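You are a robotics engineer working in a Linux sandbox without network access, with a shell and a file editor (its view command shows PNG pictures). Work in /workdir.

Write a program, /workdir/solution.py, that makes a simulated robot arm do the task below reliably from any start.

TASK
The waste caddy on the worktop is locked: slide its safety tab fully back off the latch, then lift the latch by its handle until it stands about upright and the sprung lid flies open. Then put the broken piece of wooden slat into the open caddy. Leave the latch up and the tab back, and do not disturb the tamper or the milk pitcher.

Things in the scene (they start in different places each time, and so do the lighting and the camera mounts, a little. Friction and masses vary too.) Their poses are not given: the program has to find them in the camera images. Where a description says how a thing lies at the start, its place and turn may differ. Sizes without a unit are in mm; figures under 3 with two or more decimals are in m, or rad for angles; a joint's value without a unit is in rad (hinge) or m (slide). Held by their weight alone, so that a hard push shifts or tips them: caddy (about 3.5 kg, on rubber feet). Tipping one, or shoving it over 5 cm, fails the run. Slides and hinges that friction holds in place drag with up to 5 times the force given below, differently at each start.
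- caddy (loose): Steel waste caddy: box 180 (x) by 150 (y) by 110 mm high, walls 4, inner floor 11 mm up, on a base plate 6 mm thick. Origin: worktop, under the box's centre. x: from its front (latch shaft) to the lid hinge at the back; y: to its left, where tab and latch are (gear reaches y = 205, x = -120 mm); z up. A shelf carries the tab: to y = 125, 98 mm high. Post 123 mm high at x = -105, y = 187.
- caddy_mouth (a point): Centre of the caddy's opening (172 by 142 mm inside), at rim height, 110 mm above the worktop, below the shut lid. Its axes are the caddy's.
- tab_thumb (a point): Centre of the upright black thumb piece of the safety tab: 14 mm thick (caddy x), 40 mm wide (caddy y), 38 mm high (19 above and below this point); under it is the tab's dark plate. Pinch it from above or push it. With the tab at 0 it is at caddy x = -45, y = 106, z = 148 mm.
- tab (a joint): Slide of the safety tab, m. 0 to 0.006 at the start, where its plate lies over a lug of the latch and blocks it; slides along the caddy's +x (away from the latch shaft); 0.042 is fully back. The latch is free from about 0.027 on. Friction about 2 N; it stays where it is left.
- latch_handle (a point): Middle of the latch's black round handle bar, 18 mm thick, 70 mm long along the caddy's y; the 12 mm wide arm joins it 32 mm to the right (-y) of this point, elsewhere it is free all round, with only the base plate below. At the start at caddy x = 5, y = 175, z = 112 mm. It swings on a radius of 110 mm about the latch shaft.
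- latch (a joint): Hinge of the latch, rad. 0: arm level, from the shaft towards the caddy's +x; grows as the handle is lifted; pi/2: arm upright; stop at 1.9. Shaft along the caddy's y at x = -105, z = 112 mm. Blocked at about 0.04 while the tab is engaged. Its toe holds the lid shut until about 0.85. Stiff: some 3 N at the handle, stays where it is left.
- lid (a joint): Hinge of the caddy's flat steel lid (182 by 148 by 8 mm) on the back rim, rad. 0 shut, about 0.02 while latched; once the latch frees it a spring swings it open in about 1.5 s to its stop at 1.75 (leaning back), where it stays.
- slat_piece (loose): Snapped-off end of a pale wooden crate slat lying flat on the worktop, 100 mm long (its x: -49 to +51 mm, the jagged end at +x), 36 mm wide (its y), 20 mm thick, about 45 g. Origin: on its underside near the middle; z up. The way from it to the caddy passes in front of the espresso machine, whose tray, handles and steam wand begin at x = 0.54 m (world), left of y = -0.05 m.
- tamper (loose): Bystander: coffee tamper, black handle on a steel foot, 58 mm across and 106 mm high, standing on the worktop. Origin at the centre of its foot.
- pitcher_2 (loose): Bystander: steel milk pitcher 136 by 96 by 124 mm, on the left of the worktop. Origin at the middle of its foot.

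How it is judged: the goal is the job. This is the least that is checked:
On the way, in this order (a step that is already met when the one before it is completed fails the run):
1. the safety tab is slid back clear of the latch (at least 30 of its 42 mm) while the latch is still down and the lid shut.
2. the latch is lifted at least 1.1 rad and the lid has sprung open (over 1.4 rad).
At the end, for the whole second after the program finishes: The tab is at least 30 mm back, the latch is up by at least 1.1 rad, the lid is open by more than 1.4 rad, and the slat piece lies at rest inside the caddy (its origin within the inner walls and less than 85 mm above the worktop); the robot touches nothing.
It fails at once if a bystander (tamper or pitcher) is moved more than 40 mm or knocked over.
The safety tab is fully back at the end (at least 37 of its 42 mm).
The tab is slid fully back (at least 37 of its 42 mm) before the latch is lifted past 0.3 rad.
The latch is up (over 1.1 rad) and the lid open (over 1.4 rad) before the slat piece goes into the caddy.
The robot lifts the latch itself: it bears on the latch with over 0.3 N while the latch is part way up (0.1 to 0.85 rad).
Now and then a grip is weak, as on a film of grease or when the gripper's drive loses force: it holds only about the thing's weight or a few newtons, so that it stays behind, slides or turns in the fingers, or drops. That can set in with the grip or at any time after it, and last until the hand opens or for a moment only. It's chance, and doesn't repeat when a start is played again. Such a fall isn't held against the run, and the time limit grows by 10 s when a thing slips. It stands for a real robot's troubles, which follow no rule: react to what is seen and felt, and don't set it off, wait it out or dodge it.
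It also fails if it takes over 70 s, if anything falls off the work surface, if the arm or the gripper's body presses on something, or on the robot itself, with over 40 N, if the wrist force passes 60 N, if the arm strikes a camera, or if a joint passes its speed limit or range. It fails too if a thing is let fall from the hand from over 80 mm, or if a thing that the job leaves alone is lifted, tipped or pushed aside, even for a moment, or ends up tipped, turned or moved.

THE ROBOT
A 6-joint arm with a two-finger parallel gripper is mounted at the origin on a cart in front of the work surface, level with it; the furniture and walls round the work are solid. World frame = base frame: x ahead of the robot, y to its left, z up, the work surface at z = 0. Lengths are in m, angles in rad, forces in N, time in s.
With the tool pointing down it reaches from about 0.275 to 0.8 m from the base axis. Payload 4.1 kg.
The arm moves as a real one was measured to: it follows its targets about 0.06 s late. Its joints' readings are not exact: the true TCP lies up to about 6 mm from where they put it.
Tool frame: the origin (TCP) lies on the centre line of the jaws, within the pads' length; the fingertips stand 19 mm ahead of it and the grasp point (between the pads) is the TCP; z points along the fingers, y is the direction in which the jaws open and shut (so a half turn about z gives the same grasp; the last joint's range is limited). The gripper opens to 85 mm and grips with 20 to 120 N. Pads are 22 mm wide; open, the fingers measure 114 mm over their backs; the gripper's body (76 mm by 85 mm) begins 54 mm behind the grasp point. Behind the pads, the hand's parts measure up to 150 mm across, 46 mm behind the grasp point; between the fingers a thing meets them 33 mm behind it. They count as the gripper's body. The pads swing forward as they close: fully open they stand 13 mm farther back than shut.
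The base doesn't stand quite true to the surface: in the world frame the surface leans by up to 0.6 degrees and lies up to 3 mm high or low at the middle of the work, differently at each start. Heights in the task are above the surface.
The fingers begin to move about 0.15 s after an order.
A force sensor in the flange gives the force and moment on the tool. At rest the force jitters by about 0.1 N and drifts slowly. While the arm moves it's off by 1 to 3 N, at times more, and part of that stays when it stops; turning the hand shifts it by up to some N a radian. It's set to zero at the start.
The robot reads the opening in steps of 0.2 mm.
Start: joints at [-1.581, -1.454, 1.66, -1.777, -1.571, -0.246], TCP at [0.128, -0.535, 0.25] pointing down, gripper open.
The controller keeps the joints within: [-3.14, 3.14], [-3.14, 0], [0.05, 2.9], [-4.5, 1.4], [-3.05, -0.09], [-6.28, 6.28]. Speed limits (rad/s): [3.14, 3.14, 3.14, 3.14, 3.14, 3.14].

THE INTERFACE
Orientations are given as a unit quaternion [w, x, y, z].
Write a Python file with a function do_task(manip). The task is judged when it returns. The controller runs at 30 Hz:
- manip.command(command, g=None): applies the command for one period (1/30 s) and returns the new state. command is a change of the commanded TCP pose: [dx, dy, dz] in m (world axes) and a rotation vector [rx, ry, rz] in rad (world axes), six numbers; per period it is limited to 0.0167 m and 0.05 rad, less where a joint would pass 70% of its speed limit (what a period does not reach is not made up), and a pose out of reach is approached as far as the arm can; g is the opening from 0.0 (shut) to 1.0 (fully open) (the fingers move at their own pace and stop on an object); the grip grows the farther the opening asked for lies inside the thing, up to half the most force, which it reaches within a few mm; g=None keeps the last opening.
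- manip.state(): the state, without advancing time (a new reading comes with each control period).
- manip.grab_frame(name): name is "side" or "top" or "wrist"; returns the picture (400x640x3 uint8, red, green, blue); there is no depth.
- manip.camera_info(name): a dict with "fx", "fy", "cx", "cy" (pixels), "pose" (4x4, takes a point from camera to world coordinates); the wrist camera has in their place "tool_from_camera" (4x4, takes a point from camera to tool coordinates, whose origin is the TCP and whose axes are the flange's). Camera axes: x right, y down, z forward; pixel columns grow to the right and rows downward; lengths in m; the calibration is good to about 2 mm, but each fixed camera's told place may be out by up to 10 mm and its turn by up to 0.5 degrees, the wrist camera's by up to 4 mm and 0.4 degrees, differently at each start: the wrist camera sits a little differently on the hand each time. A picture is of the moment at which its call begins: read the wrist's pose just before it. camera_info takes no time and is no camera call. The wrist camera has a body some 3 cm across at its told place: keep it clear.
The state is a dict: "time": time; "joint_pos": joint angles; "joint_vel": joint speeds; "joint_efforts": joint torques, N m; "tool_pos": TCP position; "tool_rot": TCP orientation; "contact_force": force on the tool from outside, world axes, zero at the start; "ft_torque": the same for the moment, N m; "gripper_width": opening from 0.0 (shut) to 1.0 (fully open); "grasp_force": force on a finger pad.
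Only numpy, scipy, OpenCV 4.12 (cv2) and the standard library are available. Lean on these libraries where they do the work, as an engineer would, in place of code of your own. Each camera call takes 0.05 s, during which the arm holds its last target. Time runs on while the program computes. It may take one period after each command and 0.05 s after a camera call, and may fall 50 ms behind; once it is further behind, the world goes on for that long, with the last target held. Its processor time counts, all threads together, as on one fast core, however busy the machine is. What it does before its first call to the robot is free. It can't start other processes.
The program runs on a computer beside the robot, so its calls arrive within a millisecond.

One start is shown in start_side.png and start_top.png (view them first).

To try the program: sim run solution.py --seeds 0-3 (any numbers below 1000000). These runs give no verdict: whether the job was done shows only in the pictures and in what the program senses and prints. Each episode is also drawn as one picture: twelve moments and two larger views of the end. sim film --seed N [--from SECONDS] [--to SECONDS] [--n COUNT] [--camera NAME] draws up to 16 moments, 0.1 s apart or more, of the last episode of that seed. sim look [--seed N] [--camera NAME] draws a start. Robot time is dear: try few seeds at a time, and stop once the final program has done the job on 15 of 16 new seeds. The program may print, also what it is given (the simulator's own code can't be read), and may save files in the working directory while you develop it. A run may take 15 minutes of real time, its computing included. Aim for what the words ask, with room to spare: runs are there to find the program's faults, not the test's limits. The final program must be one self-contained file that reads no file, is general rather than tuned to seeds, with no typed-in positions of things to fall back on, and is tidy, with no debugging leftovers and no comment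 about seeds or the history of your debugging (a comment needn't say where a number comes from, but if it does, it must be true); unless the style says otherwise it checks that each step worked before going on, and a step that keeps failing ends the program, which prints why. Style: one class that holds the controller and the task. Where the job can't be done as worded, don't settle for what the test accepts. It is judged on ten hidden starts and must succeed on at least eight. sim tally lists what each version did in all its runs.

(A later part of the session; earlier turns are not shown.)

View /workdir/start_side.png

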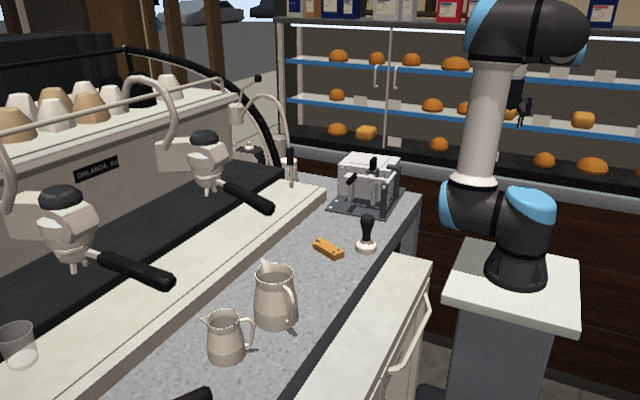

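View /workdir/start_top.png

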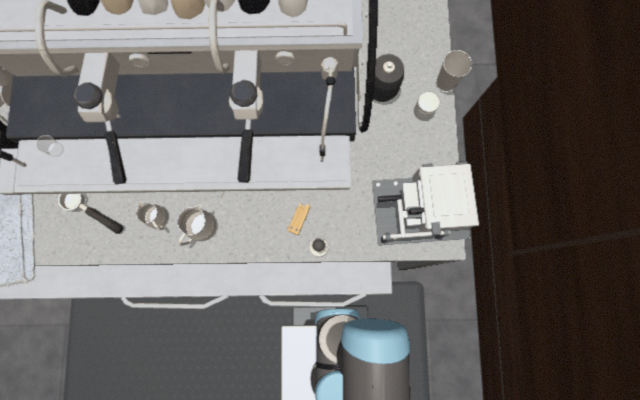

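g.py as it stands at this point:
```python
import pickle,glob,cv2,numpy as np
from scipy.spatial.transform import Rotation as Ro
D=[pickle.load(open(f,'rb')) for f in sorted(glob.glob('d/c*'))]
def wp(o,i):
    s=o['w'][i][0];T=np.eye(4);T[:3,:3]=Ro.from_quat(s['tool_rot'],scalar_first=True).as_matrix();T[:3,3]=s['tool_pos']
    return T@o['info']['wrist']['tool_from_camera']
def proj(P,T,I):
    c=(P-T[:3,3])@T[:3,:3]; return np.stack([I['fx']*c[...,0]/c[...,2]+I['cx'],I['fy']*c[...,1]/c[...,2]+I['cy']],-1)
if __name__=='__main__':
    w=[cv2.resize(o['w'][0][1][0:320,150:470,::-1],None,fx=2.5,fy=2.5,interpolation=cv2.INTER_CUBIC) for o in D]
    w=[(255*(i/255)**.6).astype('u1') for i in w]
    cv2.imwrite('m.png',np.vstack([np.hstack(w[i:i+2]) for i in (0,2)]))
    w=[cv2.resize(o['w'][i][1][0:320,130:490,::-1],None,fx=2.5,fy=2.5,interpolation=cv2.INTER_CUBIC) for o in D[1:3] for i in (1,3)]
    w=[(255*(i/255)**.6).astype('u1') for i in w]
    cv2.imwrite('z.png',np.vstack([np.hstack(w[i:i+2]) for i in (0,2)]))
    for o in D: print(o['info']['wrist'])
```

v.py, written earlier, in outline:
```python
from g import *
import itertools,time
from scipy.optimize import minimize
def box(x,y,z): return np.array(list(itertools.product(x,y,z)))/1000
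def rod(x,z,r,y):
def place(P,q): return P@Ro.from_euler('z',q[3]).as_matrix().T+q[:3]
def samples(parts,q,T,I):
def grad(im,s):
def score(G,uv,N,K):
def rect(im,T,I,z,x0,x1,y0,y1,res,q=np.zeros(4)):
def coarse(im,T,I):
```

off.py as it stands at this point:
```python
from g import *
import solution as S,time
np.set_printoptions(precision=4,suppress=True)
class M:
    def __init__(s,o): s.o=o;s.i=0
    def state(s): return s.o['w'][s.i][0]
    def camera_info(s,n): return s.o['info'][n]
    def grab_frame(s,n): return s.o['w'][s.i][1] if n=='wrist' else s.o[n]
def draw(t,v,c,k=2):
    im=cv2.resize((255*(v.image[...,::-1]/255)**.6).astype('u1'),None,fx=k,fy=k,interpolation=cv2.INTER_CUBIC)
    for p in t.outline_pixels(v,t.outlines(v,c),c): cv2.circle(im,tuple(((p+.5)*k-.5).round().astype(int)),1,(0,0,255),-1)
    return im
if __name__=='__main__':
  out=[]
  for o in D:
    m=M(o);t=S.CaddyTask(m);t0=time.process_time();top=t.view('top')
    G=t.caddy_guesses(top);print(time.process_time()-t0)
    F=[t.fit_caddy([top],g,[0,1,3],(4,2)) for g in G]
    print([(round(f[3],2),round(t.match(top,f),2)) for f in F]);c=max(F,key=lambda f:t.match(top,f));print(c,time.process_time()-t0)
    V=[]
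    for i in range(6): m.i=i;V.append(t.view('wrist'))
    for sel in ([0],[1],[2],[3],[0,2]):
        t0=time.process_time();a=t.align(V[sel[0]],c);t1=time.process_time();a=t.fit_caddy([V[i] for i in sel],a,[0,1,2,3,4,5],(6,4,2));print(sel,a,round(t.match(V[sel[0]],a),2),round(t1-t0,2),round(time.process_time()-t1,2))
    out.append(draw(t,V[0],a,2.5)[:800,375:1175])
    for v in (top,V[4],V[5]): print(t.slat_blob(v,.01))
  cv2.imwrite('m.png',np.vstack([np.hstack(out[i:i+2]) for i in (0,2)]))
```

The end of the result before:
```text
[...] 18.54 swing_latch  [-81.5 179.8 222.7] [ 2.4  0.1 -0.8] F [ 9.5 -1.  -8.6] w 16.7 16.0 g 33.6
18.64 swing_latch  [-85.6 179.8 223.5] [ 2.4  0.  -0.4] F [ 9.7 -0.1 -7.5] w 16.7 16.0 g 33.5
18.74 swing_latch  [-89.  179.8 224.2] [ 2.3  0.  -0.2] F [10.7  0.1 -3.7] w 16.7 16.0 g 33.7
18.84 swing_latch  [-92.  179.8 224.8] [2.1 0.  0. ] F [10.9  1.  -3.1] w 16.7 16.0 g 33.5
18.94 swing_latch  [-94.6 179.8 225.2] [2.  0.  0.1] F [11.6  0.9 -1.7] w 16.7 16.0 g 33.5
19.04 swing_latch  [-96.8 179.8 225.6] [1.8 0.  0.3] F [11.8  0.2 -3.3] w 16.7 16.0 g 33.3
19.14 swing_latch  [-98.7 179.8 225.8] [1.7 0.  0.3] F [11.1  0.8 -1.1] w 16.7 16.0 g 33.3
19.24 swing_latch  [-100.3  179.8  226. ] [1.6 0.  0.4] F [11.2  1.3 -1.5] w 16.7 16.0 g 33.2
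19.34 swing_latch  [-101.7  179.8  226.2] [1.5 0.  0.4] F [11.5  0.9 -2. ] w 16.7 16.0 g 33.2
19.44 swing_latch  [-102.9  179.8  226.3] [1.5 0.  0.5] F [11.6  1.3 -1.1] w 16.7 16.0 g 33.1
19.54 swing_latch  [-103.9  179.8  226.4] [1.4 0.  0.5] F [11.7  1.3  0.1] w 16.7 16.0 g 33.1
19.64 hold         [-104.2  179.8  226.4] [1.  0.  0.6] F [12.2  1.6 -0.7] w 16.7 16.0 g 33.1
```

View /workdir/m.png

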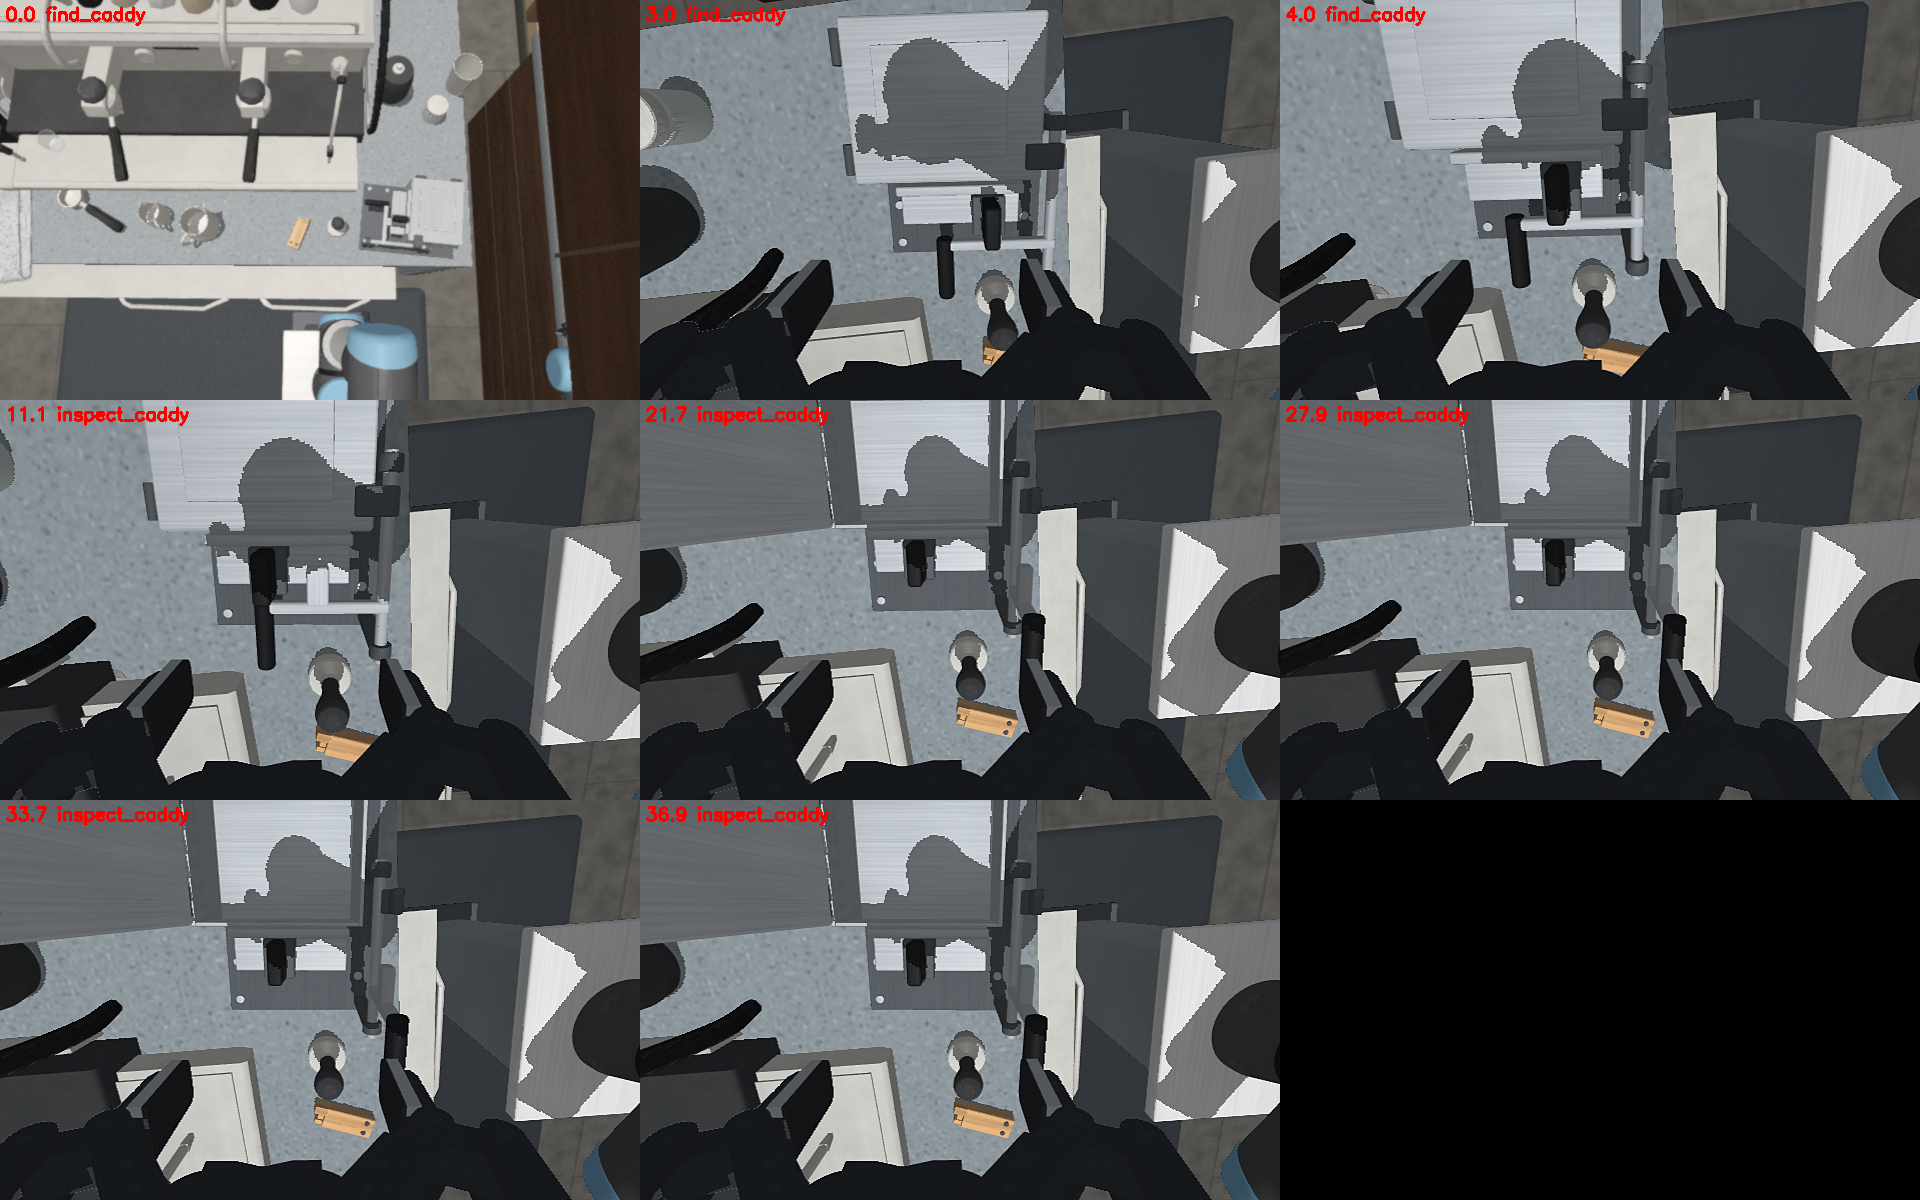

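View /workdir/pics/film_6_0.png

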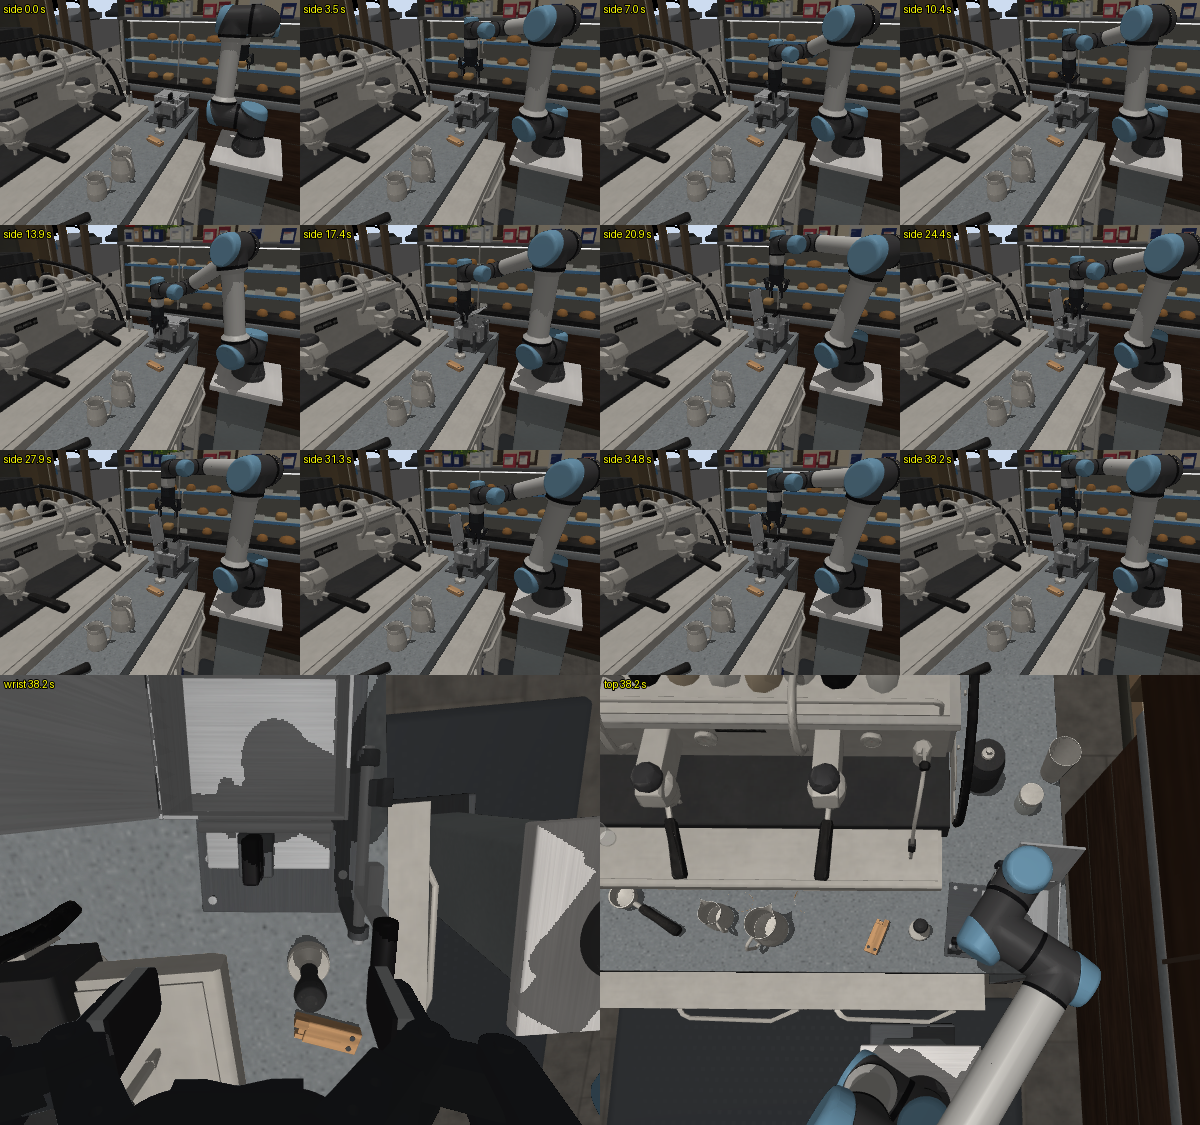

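```bash
cd /workdir; rm pics/look_*; for s in $(seq 10 33); do sim look --seed $s --camera top; done | cut -d' ' -f2 > l.txt; python3 -c "
import cv2,numpy as np
ims=[cv2.imread(f.strip()) for f in open('l.txt')]
for i in ims:
    h=cv2.cvtColor(i[190:265,200:370],cv2.COLOR_BGR2HSV);m=cv2.erode(cv2.inRange(h,(8,55,50),(35,255,255)),np.ones((3,3)))>0
    print(np.percentile(h[m],[5,50,95],axis=0).T.tolist(),np.percentile(h[...,1],85))
ims=[cv2.resize(i[140:280,160:500],None,fx=1.4,fy=1.4,interpolation=cv2.INTER_CUBIC) for i in ims]
cv2.imwrite('m.png',np.vstack([np.hstack(ims[i:i+4]) for i in range(0,24,4)]))"
```

View /workdir/m.png

```text
[[17.0, 18.0, 18.0], [89.0, 92.0, 94.0], [215.0, 230.0, 232.0]] 4.0
[[17.0, 18.0, 18.0], [87.15, 92.0, 96.0], [225.0, 237.0, 241.0]] 12.0
[[18.0, 18.0, 19.0], [83.0, 87.0, 90.0], [220.0, 229.0, 242.0]] 13.0
[[18.15, 19.0, 19.0], [85.15, 89.0, 91.0], [220.15, 228.0, 233.0]] 12.0
[[18.0, 18.0, 19.0], [94.0, 97.0, 100.0], [203.0, 214.0, 222.0]] 7.0
[[19.0, 22.0, 25.0], [60.0, 67.0, 74.19999999999999], [237.0, 243.0, 243.0]] 6.0
[[19.0, 20.0, 23.0], [80.0, 89.0, 94.0], [223.7, 242.0, 244.0]] 9.0
[[18.0, 19.0, 20.0], [90.0, 93.0, 98.0], [230.0, 240.0, 242.0]] 12.0
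[[19.0, 20.0, 20.0], [92.0, 95.0, 100.0], [197.5, 214.0, 219.0]] 14.0
[[17.0, 17.0, 18.0], [85.0, 87.0, 88.0], [222.95, 231.0, 235.0]] 8.0
[[17.0, 19.0, 19.0], [90.5, 94.0, 107.0], [141.0, 216.0, 227.0]] 10.0
[[17.0, 17.0, 18.0], [77.55, 81.0, 82.0], [226.0, 232.0, 240.0]] 13.0
[[23.0, 26.0, 28.0], [56.0, 61.0, 73.0], [230.25, 245.0, 245.0]] 4.0
[[19.0, 19.0, 20.0], [94.3, 103.0, 107.0], [204.0, 215.0, 227.39999999999998]] 20.0
[[23.0, 24.0, 25.0], [70.0, 73.0, 79.0], [230.55, 237.0, 238.0]] 11.0
[[16.0, 17.0, 17.94999999999999], [80.0, 85.0, 88.0], [225.05, 235.0, 246.0]] 10.0
[[19.0, 19.0, 20.0], [82.0, 84.0, 86.04999999999998], [225.9, 233.0, 241.0]] 16.0
[[19.0, 19.0, 19.0], [89.0, 92.0, 96.0], [216.0, 227.0, 231.0]] 10.0
[[19.0, 20.0, 20.0], [79.0, 82.0, 85.64999999999998], [220.0, 235.0, 240.0]] 19.0
[[17.0, 18.0, 18.0], [92.0, 96.0, 101.0], [211.5, 224.0, 233.0]] 12.0
[[18.0, 19.0, 19.0], [86.0, 89.0, 91.0], [206.0, 221.0, 227.0]] 15.0
[[20.0, 21.0, 22.0], [83.25, 89.0, 94.0], [220.0, 239.0, 243.0]] 8.0
[[19.0, 20.0, 21.0], [73.0, 78.0, 80.0], [229.8, 235.0, 237.0]] 18.0
[[19.0, 20.0, 21.0], [70.85, 76.0, 79.0], [238.0, 247.0, 247.0]] 20.0
```

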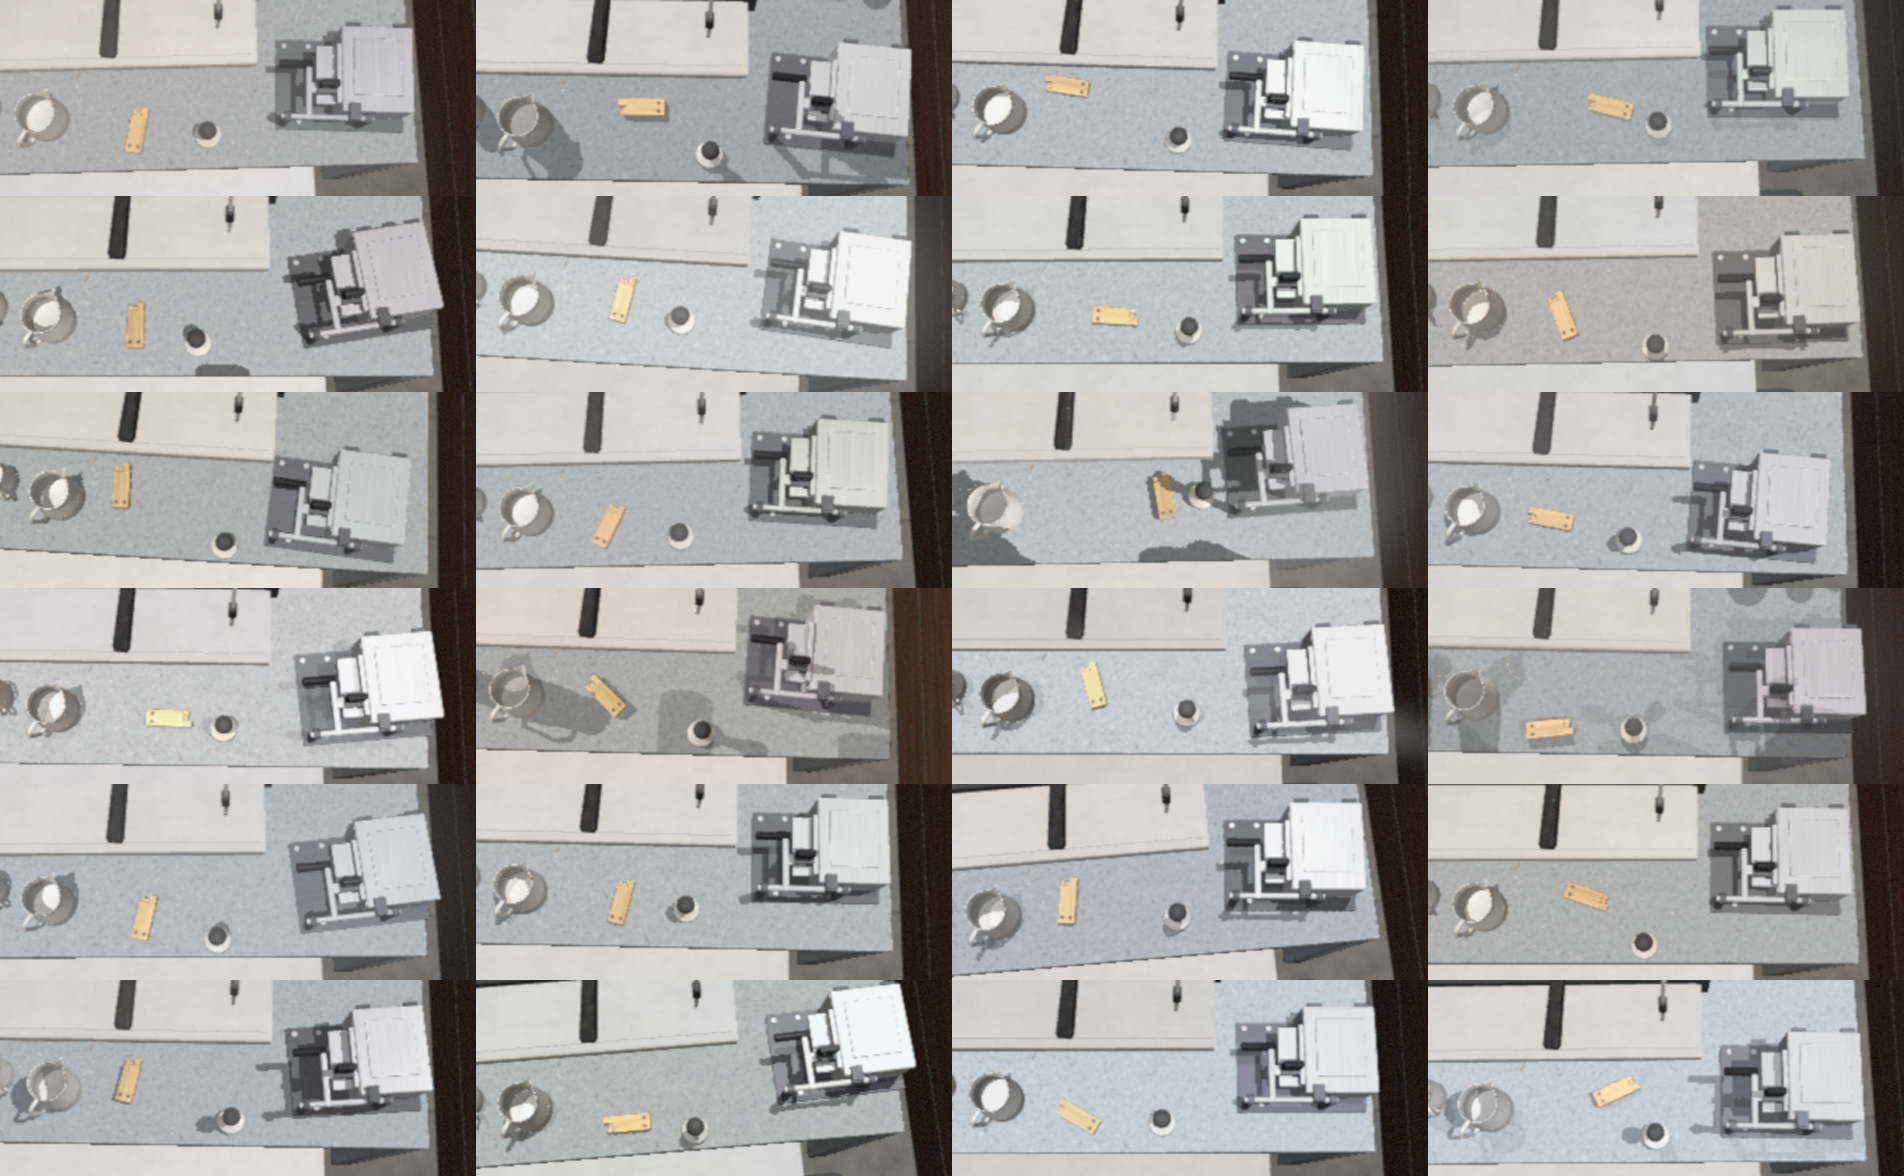

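```bash
cd /workdir; python3 -c "
from g import *
o=[o for o in D if abs(o['info']['top']['pose'][0][3]-.2752)<1e-3][0]
a=cv2.resize(o['side'][100:400,100:440,::-1],None,fx=3,fy=3,interpolation=cv2.INTER_CUBIC)
b=cv2.resize(o['top'][0:300,100:440,::-1],None,fx=3,fy=3,interpolation=cv2.INTER_CUBIC)
cv2.imwrite('m.png',np.hstack([a,b]))
cv2.imwrite('z.png',np.vstack([np.hstack([o['w'][i][1][...,::-1] for i in (4,5)]) for o in D]))
"
```

View /workdir/m.png

View /workdir/z.png

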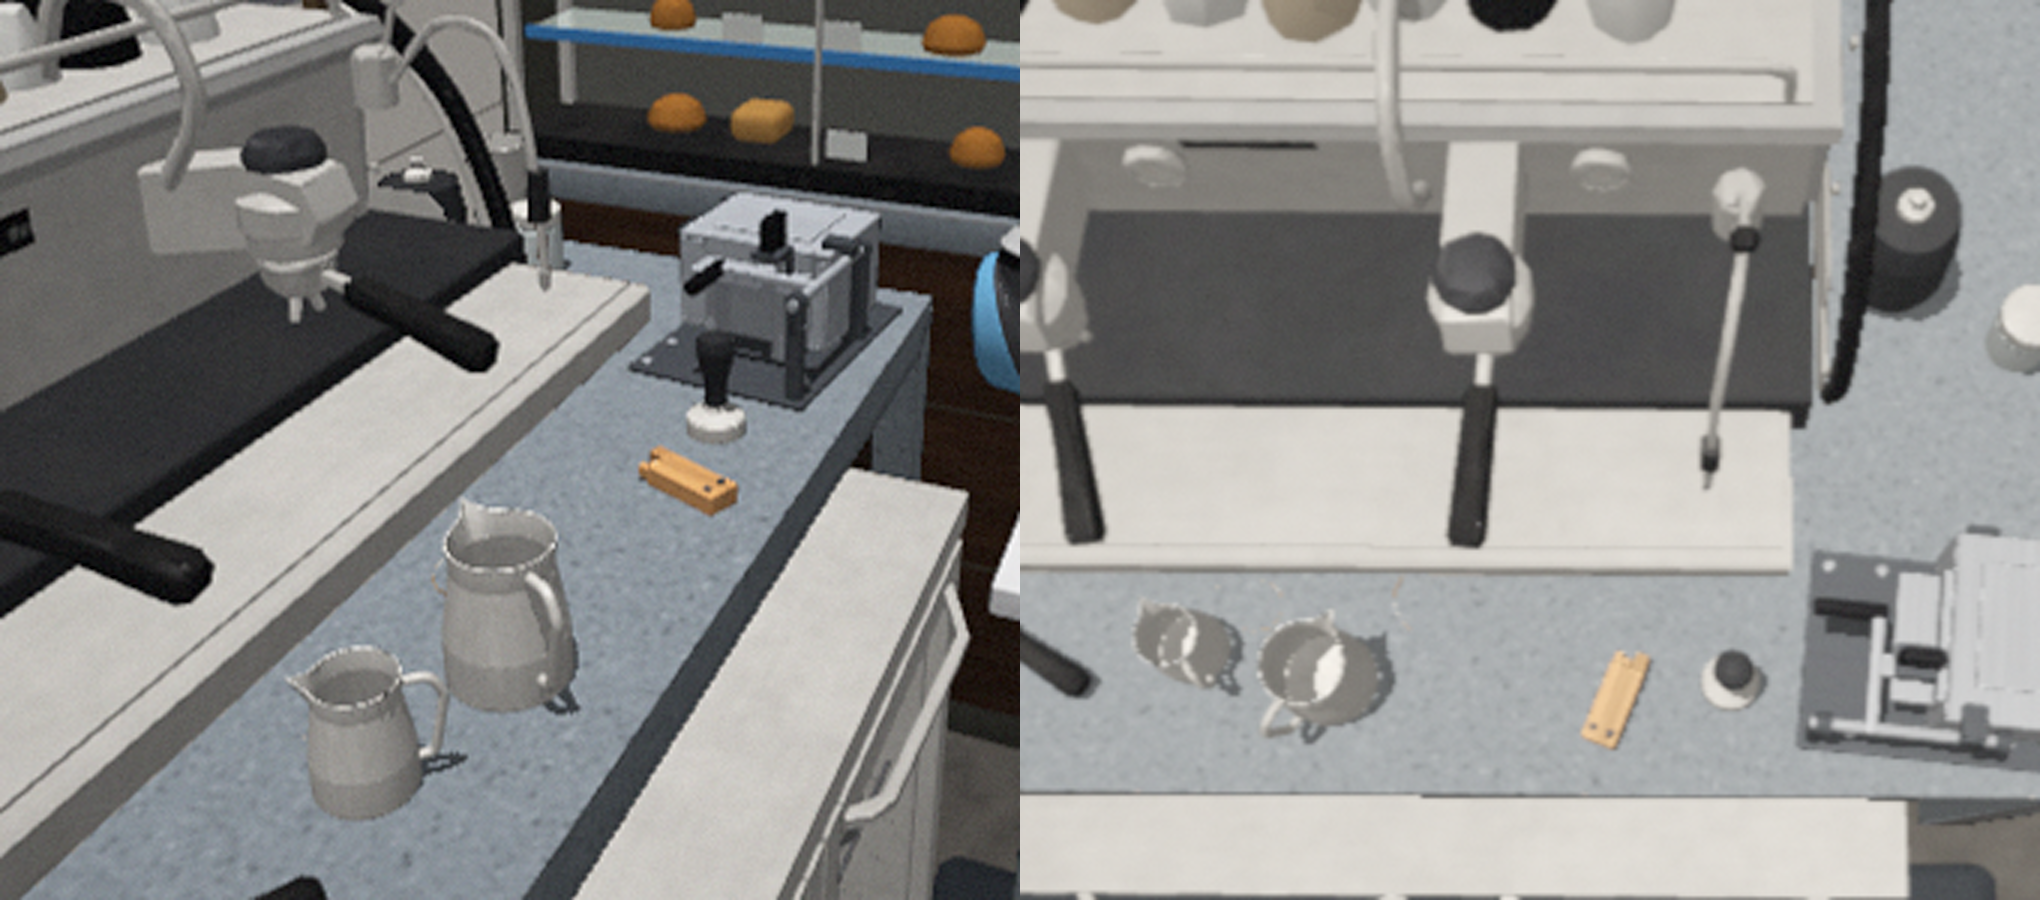

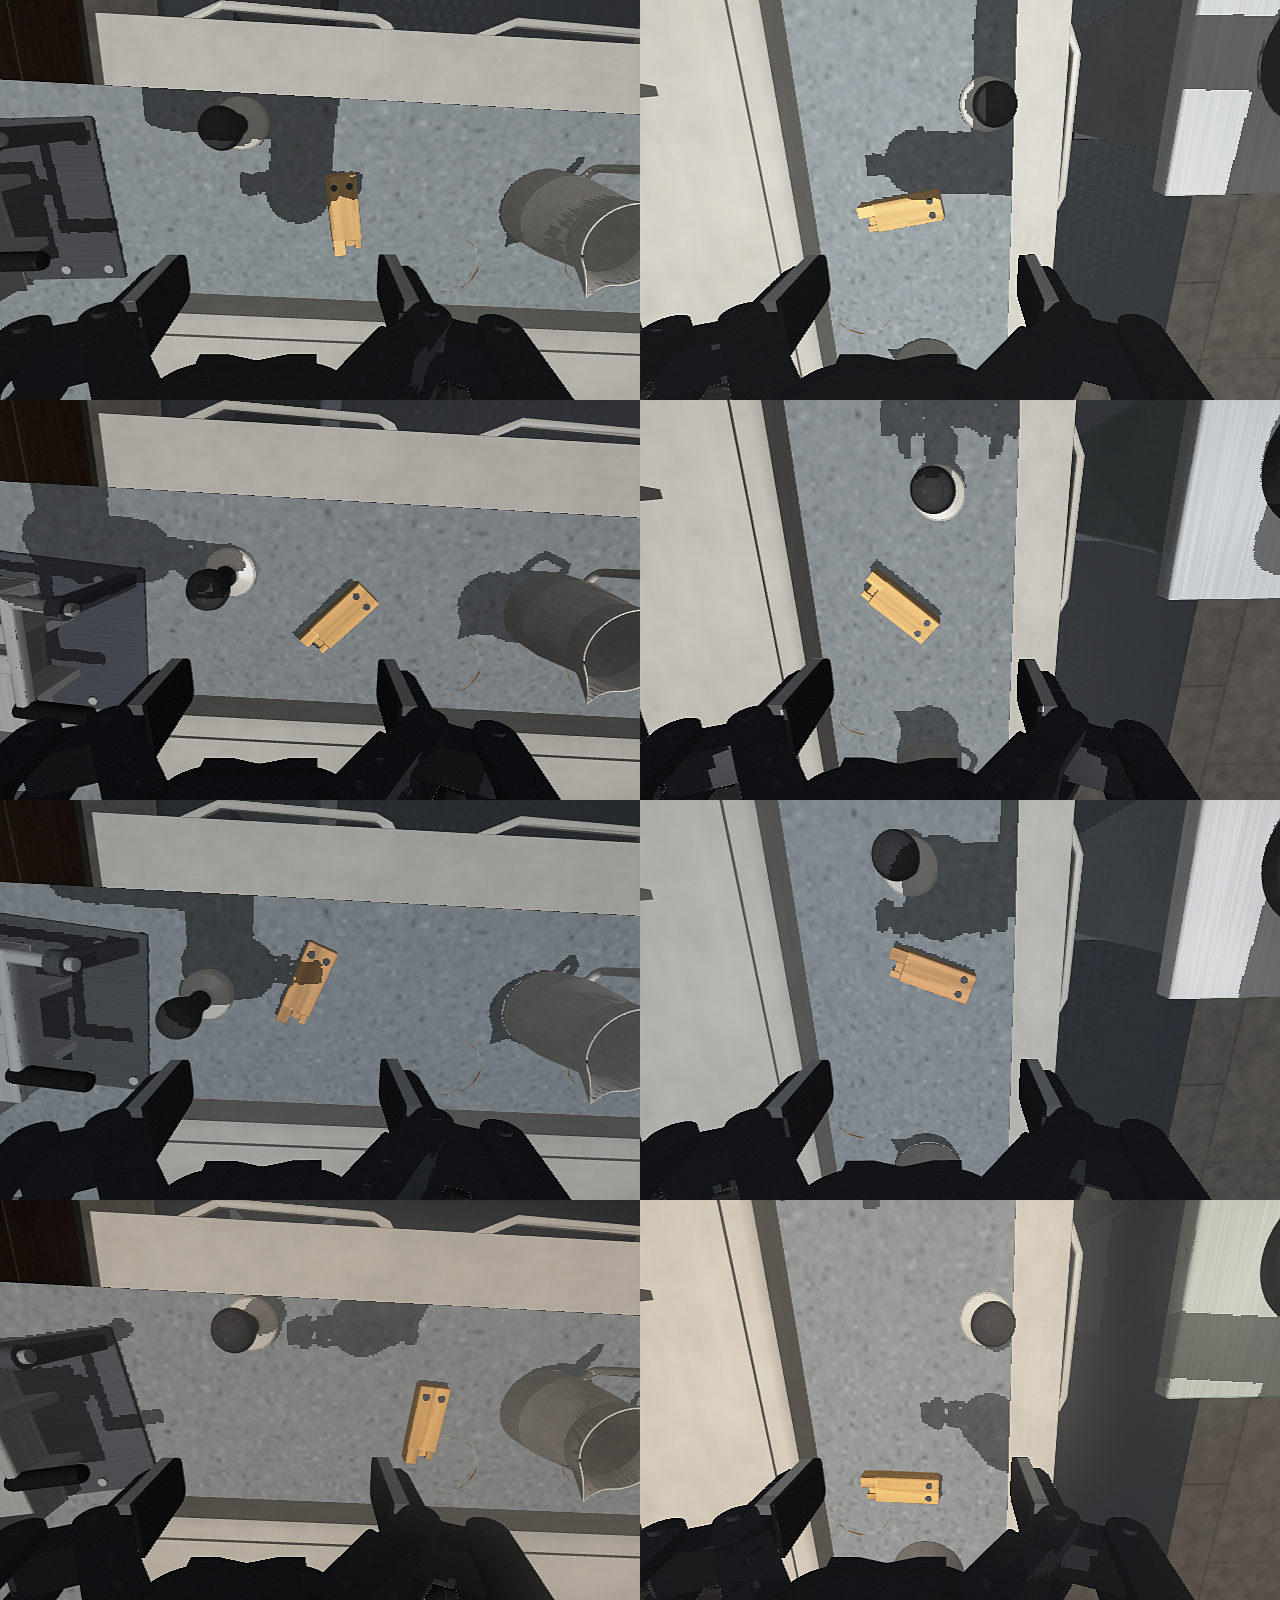

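```bash
cd /workdir; python3 -c "
from g import *
o=[o for o in D if abs(o['info']['top']['pose'][0][3]-.2752)<1e-3][0]
def tri(a,b):
    A=np.zeros((3,3));B=np.zeros(3)
    for n,p in (('side',(100+a[0]/3,100+a[1]/3)),('top',(100+(b[0]-1020)/3,b[1]/3))):
        I=o['info'][n];d=I['pose'][:3,:3]@[(p[0]-I['cx'])/I['fx'],(p[1]-I['cy'])/I['fy'],1];d/=np.linalg.norm(d);M=np.eye(3)-np.outer(d,d);A+=M;B+=M@I['pose'][:3,3]
    return np.linalg.solve(A,B).round(3)
for n,a,b in [('tray corner',(650,287),(1790,568)),('handle tip',(487,352),(1466,543)),('handle root',(350,287),(1480,388)),('wand tip',(545,288),(1707,487)),('wand grip top',(538,172),(1711,440)),('tamper head',(715,348),(1733,668)),('pitcher rim',(500,540),(1300,660)),('frame',(505,228),(1830,395))]: print(n,tri(a,b))
"
```

```text
tray corner [ 0.553 -0.054  0.1  ]
handle tip [0.562 0.248 0.163]
handle root [0.703 0.235 0.192]
wand tip [0.629 0.026 0.118]
wand grip top [0.635 0.023 0.238]
tamper head [0.459 0.001 0.073]
pitcher rim [0.461 0.411 0.106]
frame [ 0.73  -0.09   0.123]
```

```bash
cd /workdir; python3 -c "
from g import *
from v import rect
o=[o for o in D if abs(o['info']['top']['pose'][0][3]-.2752)<1e-3][0]
W=o['info']['wrist']
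for nm,im,T,I,y in [('w4',o['w'][4][1],wp(o,4),W,.13),('w5',o['w'][5][1],wp(o,5),W,.05),('w1',o['w'][1][1],wp(o,1),W,-.03),('top',o['top'],o['info']['top']['pose'],o['info']['top'],.1),('side',o['side'],o['info']['side']['pose'],o['info']['side'],.4)]:
    xs=np.arange(.5,.7,.001);uv=proj(np.c_[xs,0*xs+y,0*xs],T,I);g=cv2.remap(im,uv[None].astype('f4'),None,1)[0].mean(1)
    d=np.diff(g);e=[(round(xs[i],3),int(d[i])) for i in range(1,len(d)-1) if abs(d[i])>5 and abs(d[i])>=abs(d[i-1]) and abs(d[i])>abs(d[i+1])]
    print(nm,T[:3,3].round(3),[(float(a),b) for a,b in e])
"
```

```text
w4 [0.345 0.131 0.373] [(0.607, -35), (0.643, 46), (0.678, -30), (0.682, 59)]
w5 [0.403 0.046 0.373] [(0.589, -31), (0.613, 42), (0.646, -44), (0.649, 44)]
w1 [ 0.483 -0.244  0.353] [(0.506, -61), (0.533, 56), (0.642, -52), (0.678, 25), (0.694, -25)]
top [0.275 0.052 1.406] [(0.571, -9), (0.577, 12)]
side [-0.002  1.128  0.67 ] [(0.613, -10), (0.649, 15), (0.678, -17), (0.684, 15)]
```

```bash
cd /workdir; for s in $(seq 34 109); do sim look --seed $s --camera top; done | cut -d' ' -f2 >> l.txt; sed -i 's/^WOOD_HSV.*/WOOD_HSV = ((9, 45, 45), (34, 255, 255))/' solution.py; cat > st.py <<'E'
from off import *
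o=[o for o in D if abs(o['info']['top']['pose'][0][3]-.2752)<1e-3][0]
rows=[]
for k,f in enumerate(open('l.txt')):
    o['top']=cv2.imread(f.strip())[...,::-1].copy();t=S.CaddyTask(M(o));v=t.view('top')
    b=t.slat_blob(v,.01)
    F=[t.fit_caddy([v],g,[0,1,3],(4,2)) for g in t.caddy_guesses(v)];c=max(F,key=lambda f:t.match(v,f))
    if b is None: print(k+10,'none');continue
    xs=np.arange(b.centre[0],.66,.001);P=np.stack(np.meshgrid(xs,b.centre[1]+np.linspace(-.1,.1,41),[0]),-1)[:,:,0]
    g=np.median(t.sample(v.light,t.project(v,P)),0);d=g[3:]-g[:-3];e=xs[d.argmax()+1]
    rows.append((k+10,b.centre[0]-e+.577,b.centre[1],np.degrees(np.arctan2(b.axis[1],b.axis[0]))%180,b.misfit,c[3],t.match(v,c)))
R=np.array(rows);print(R[np.argsort(-R[:,1])][:30]);print(R.min(0),R.max(0))
E
python3 st.py
```

```text
[[106.       0.57    -0.4627  30.2968   0.006    0.0389   0.4722]
 [ 20.       0.543    0.0821   9.3773   0.0037   0.0778   0.403 ]
 [ 12.       0.525    0.2965  81.695    0.0034  -0.077    0.4322]
 [ 79.       0.518    0.3086  89.948    0.0034  -0.1138   0.4159]
 [ 37.       0.516    0.1904 104.2767   0.0041   0.0956   0.4338]
 [ 59.       0.51     0.2578 123.1231   0.006    0.0344   0.451 ]
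 [ 33.       0.503    0.1326 114.6661   0.0023  -0.0122   0.4572]
 [ 11.       0.502    0.1824  89.9563   0.0038  -0.1062   0.458 ]
 [ 48.       0.5      0.2888  61.891    0.0074   0.1325   0.4262]
 [ 97.       0.5      0.2973 157.1829   0.0092   0.1867   0.4284]
 [ 18.       0.498    0.2795 178.5671   0.0067  -0.135    0.4043]
 [ 53.       0.495    0.1506  87.1805   0.0073   0.1641   0.4597]
 [ 90.       0.494    0.1712 168.597    0.0056   0.0029   0.392 ]
 [ 62.       0.494    0.2198  68.1814   0.0033  -0.017    0.4646]
 [ 88.       0.494    0.1436 100.4167   0.0065   0.0972   0.4376]
 [ 41.       0.494    0.158  160.1559   0.0033   0.1457   0.4254]
 [ 24.       0.492    0.2359  15.2494   0.0007   0.0478   0.4524]
 [ 72.       0.492    0.2649 153.7602   0.0053  -0.066    0.4163]
 [105.       0.491    0.2355   7.4509   0.0026   0.0818   0.4362]
 [ 49.       0.49     0.1942 148.9235   0.0023   0.0557   0.436 ]
 [ 29.       0.49     0.1967  70.2061   0.0035  -0.0163   0.4539]
 [ 96.       0.489    0.1812  44.9663   0.0022   0.0259   0.3769]
 [ 70.       0.487    0.1435  14.6114   0.0014   0.1759   0.397 ]
 [ 38.       0.486    0.2763 164.7708   0.0052  -0.0169   0.449 ]
 [ 30.       0.485    0.2638 166.2585   0.0052   0.0543   0.4713]
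 [ 81.       0.484    0.2839 132.8384   0.0072   0.0989   0.406 ]
 [ 34.       0.484    0.23     9.1643   0.006    0.1225   0.4106]
 [ 28.       0.48     0.2905 177.5517   0.003   -0.0092   0.4577]
 [ 15.       0.48     0.2237 166.5613   0.0035  -0.1469   0.4091]
 [ 42.       0.476    0.1701 115.0312   0.0046   0.0357   0.3722]]
[10.      0.391  -0.4627  0.7567  0.0002 -0.2295  0.3631] [109.       0.57     0.3523 179.4345   0.0109   0.2754   0.4967]
```

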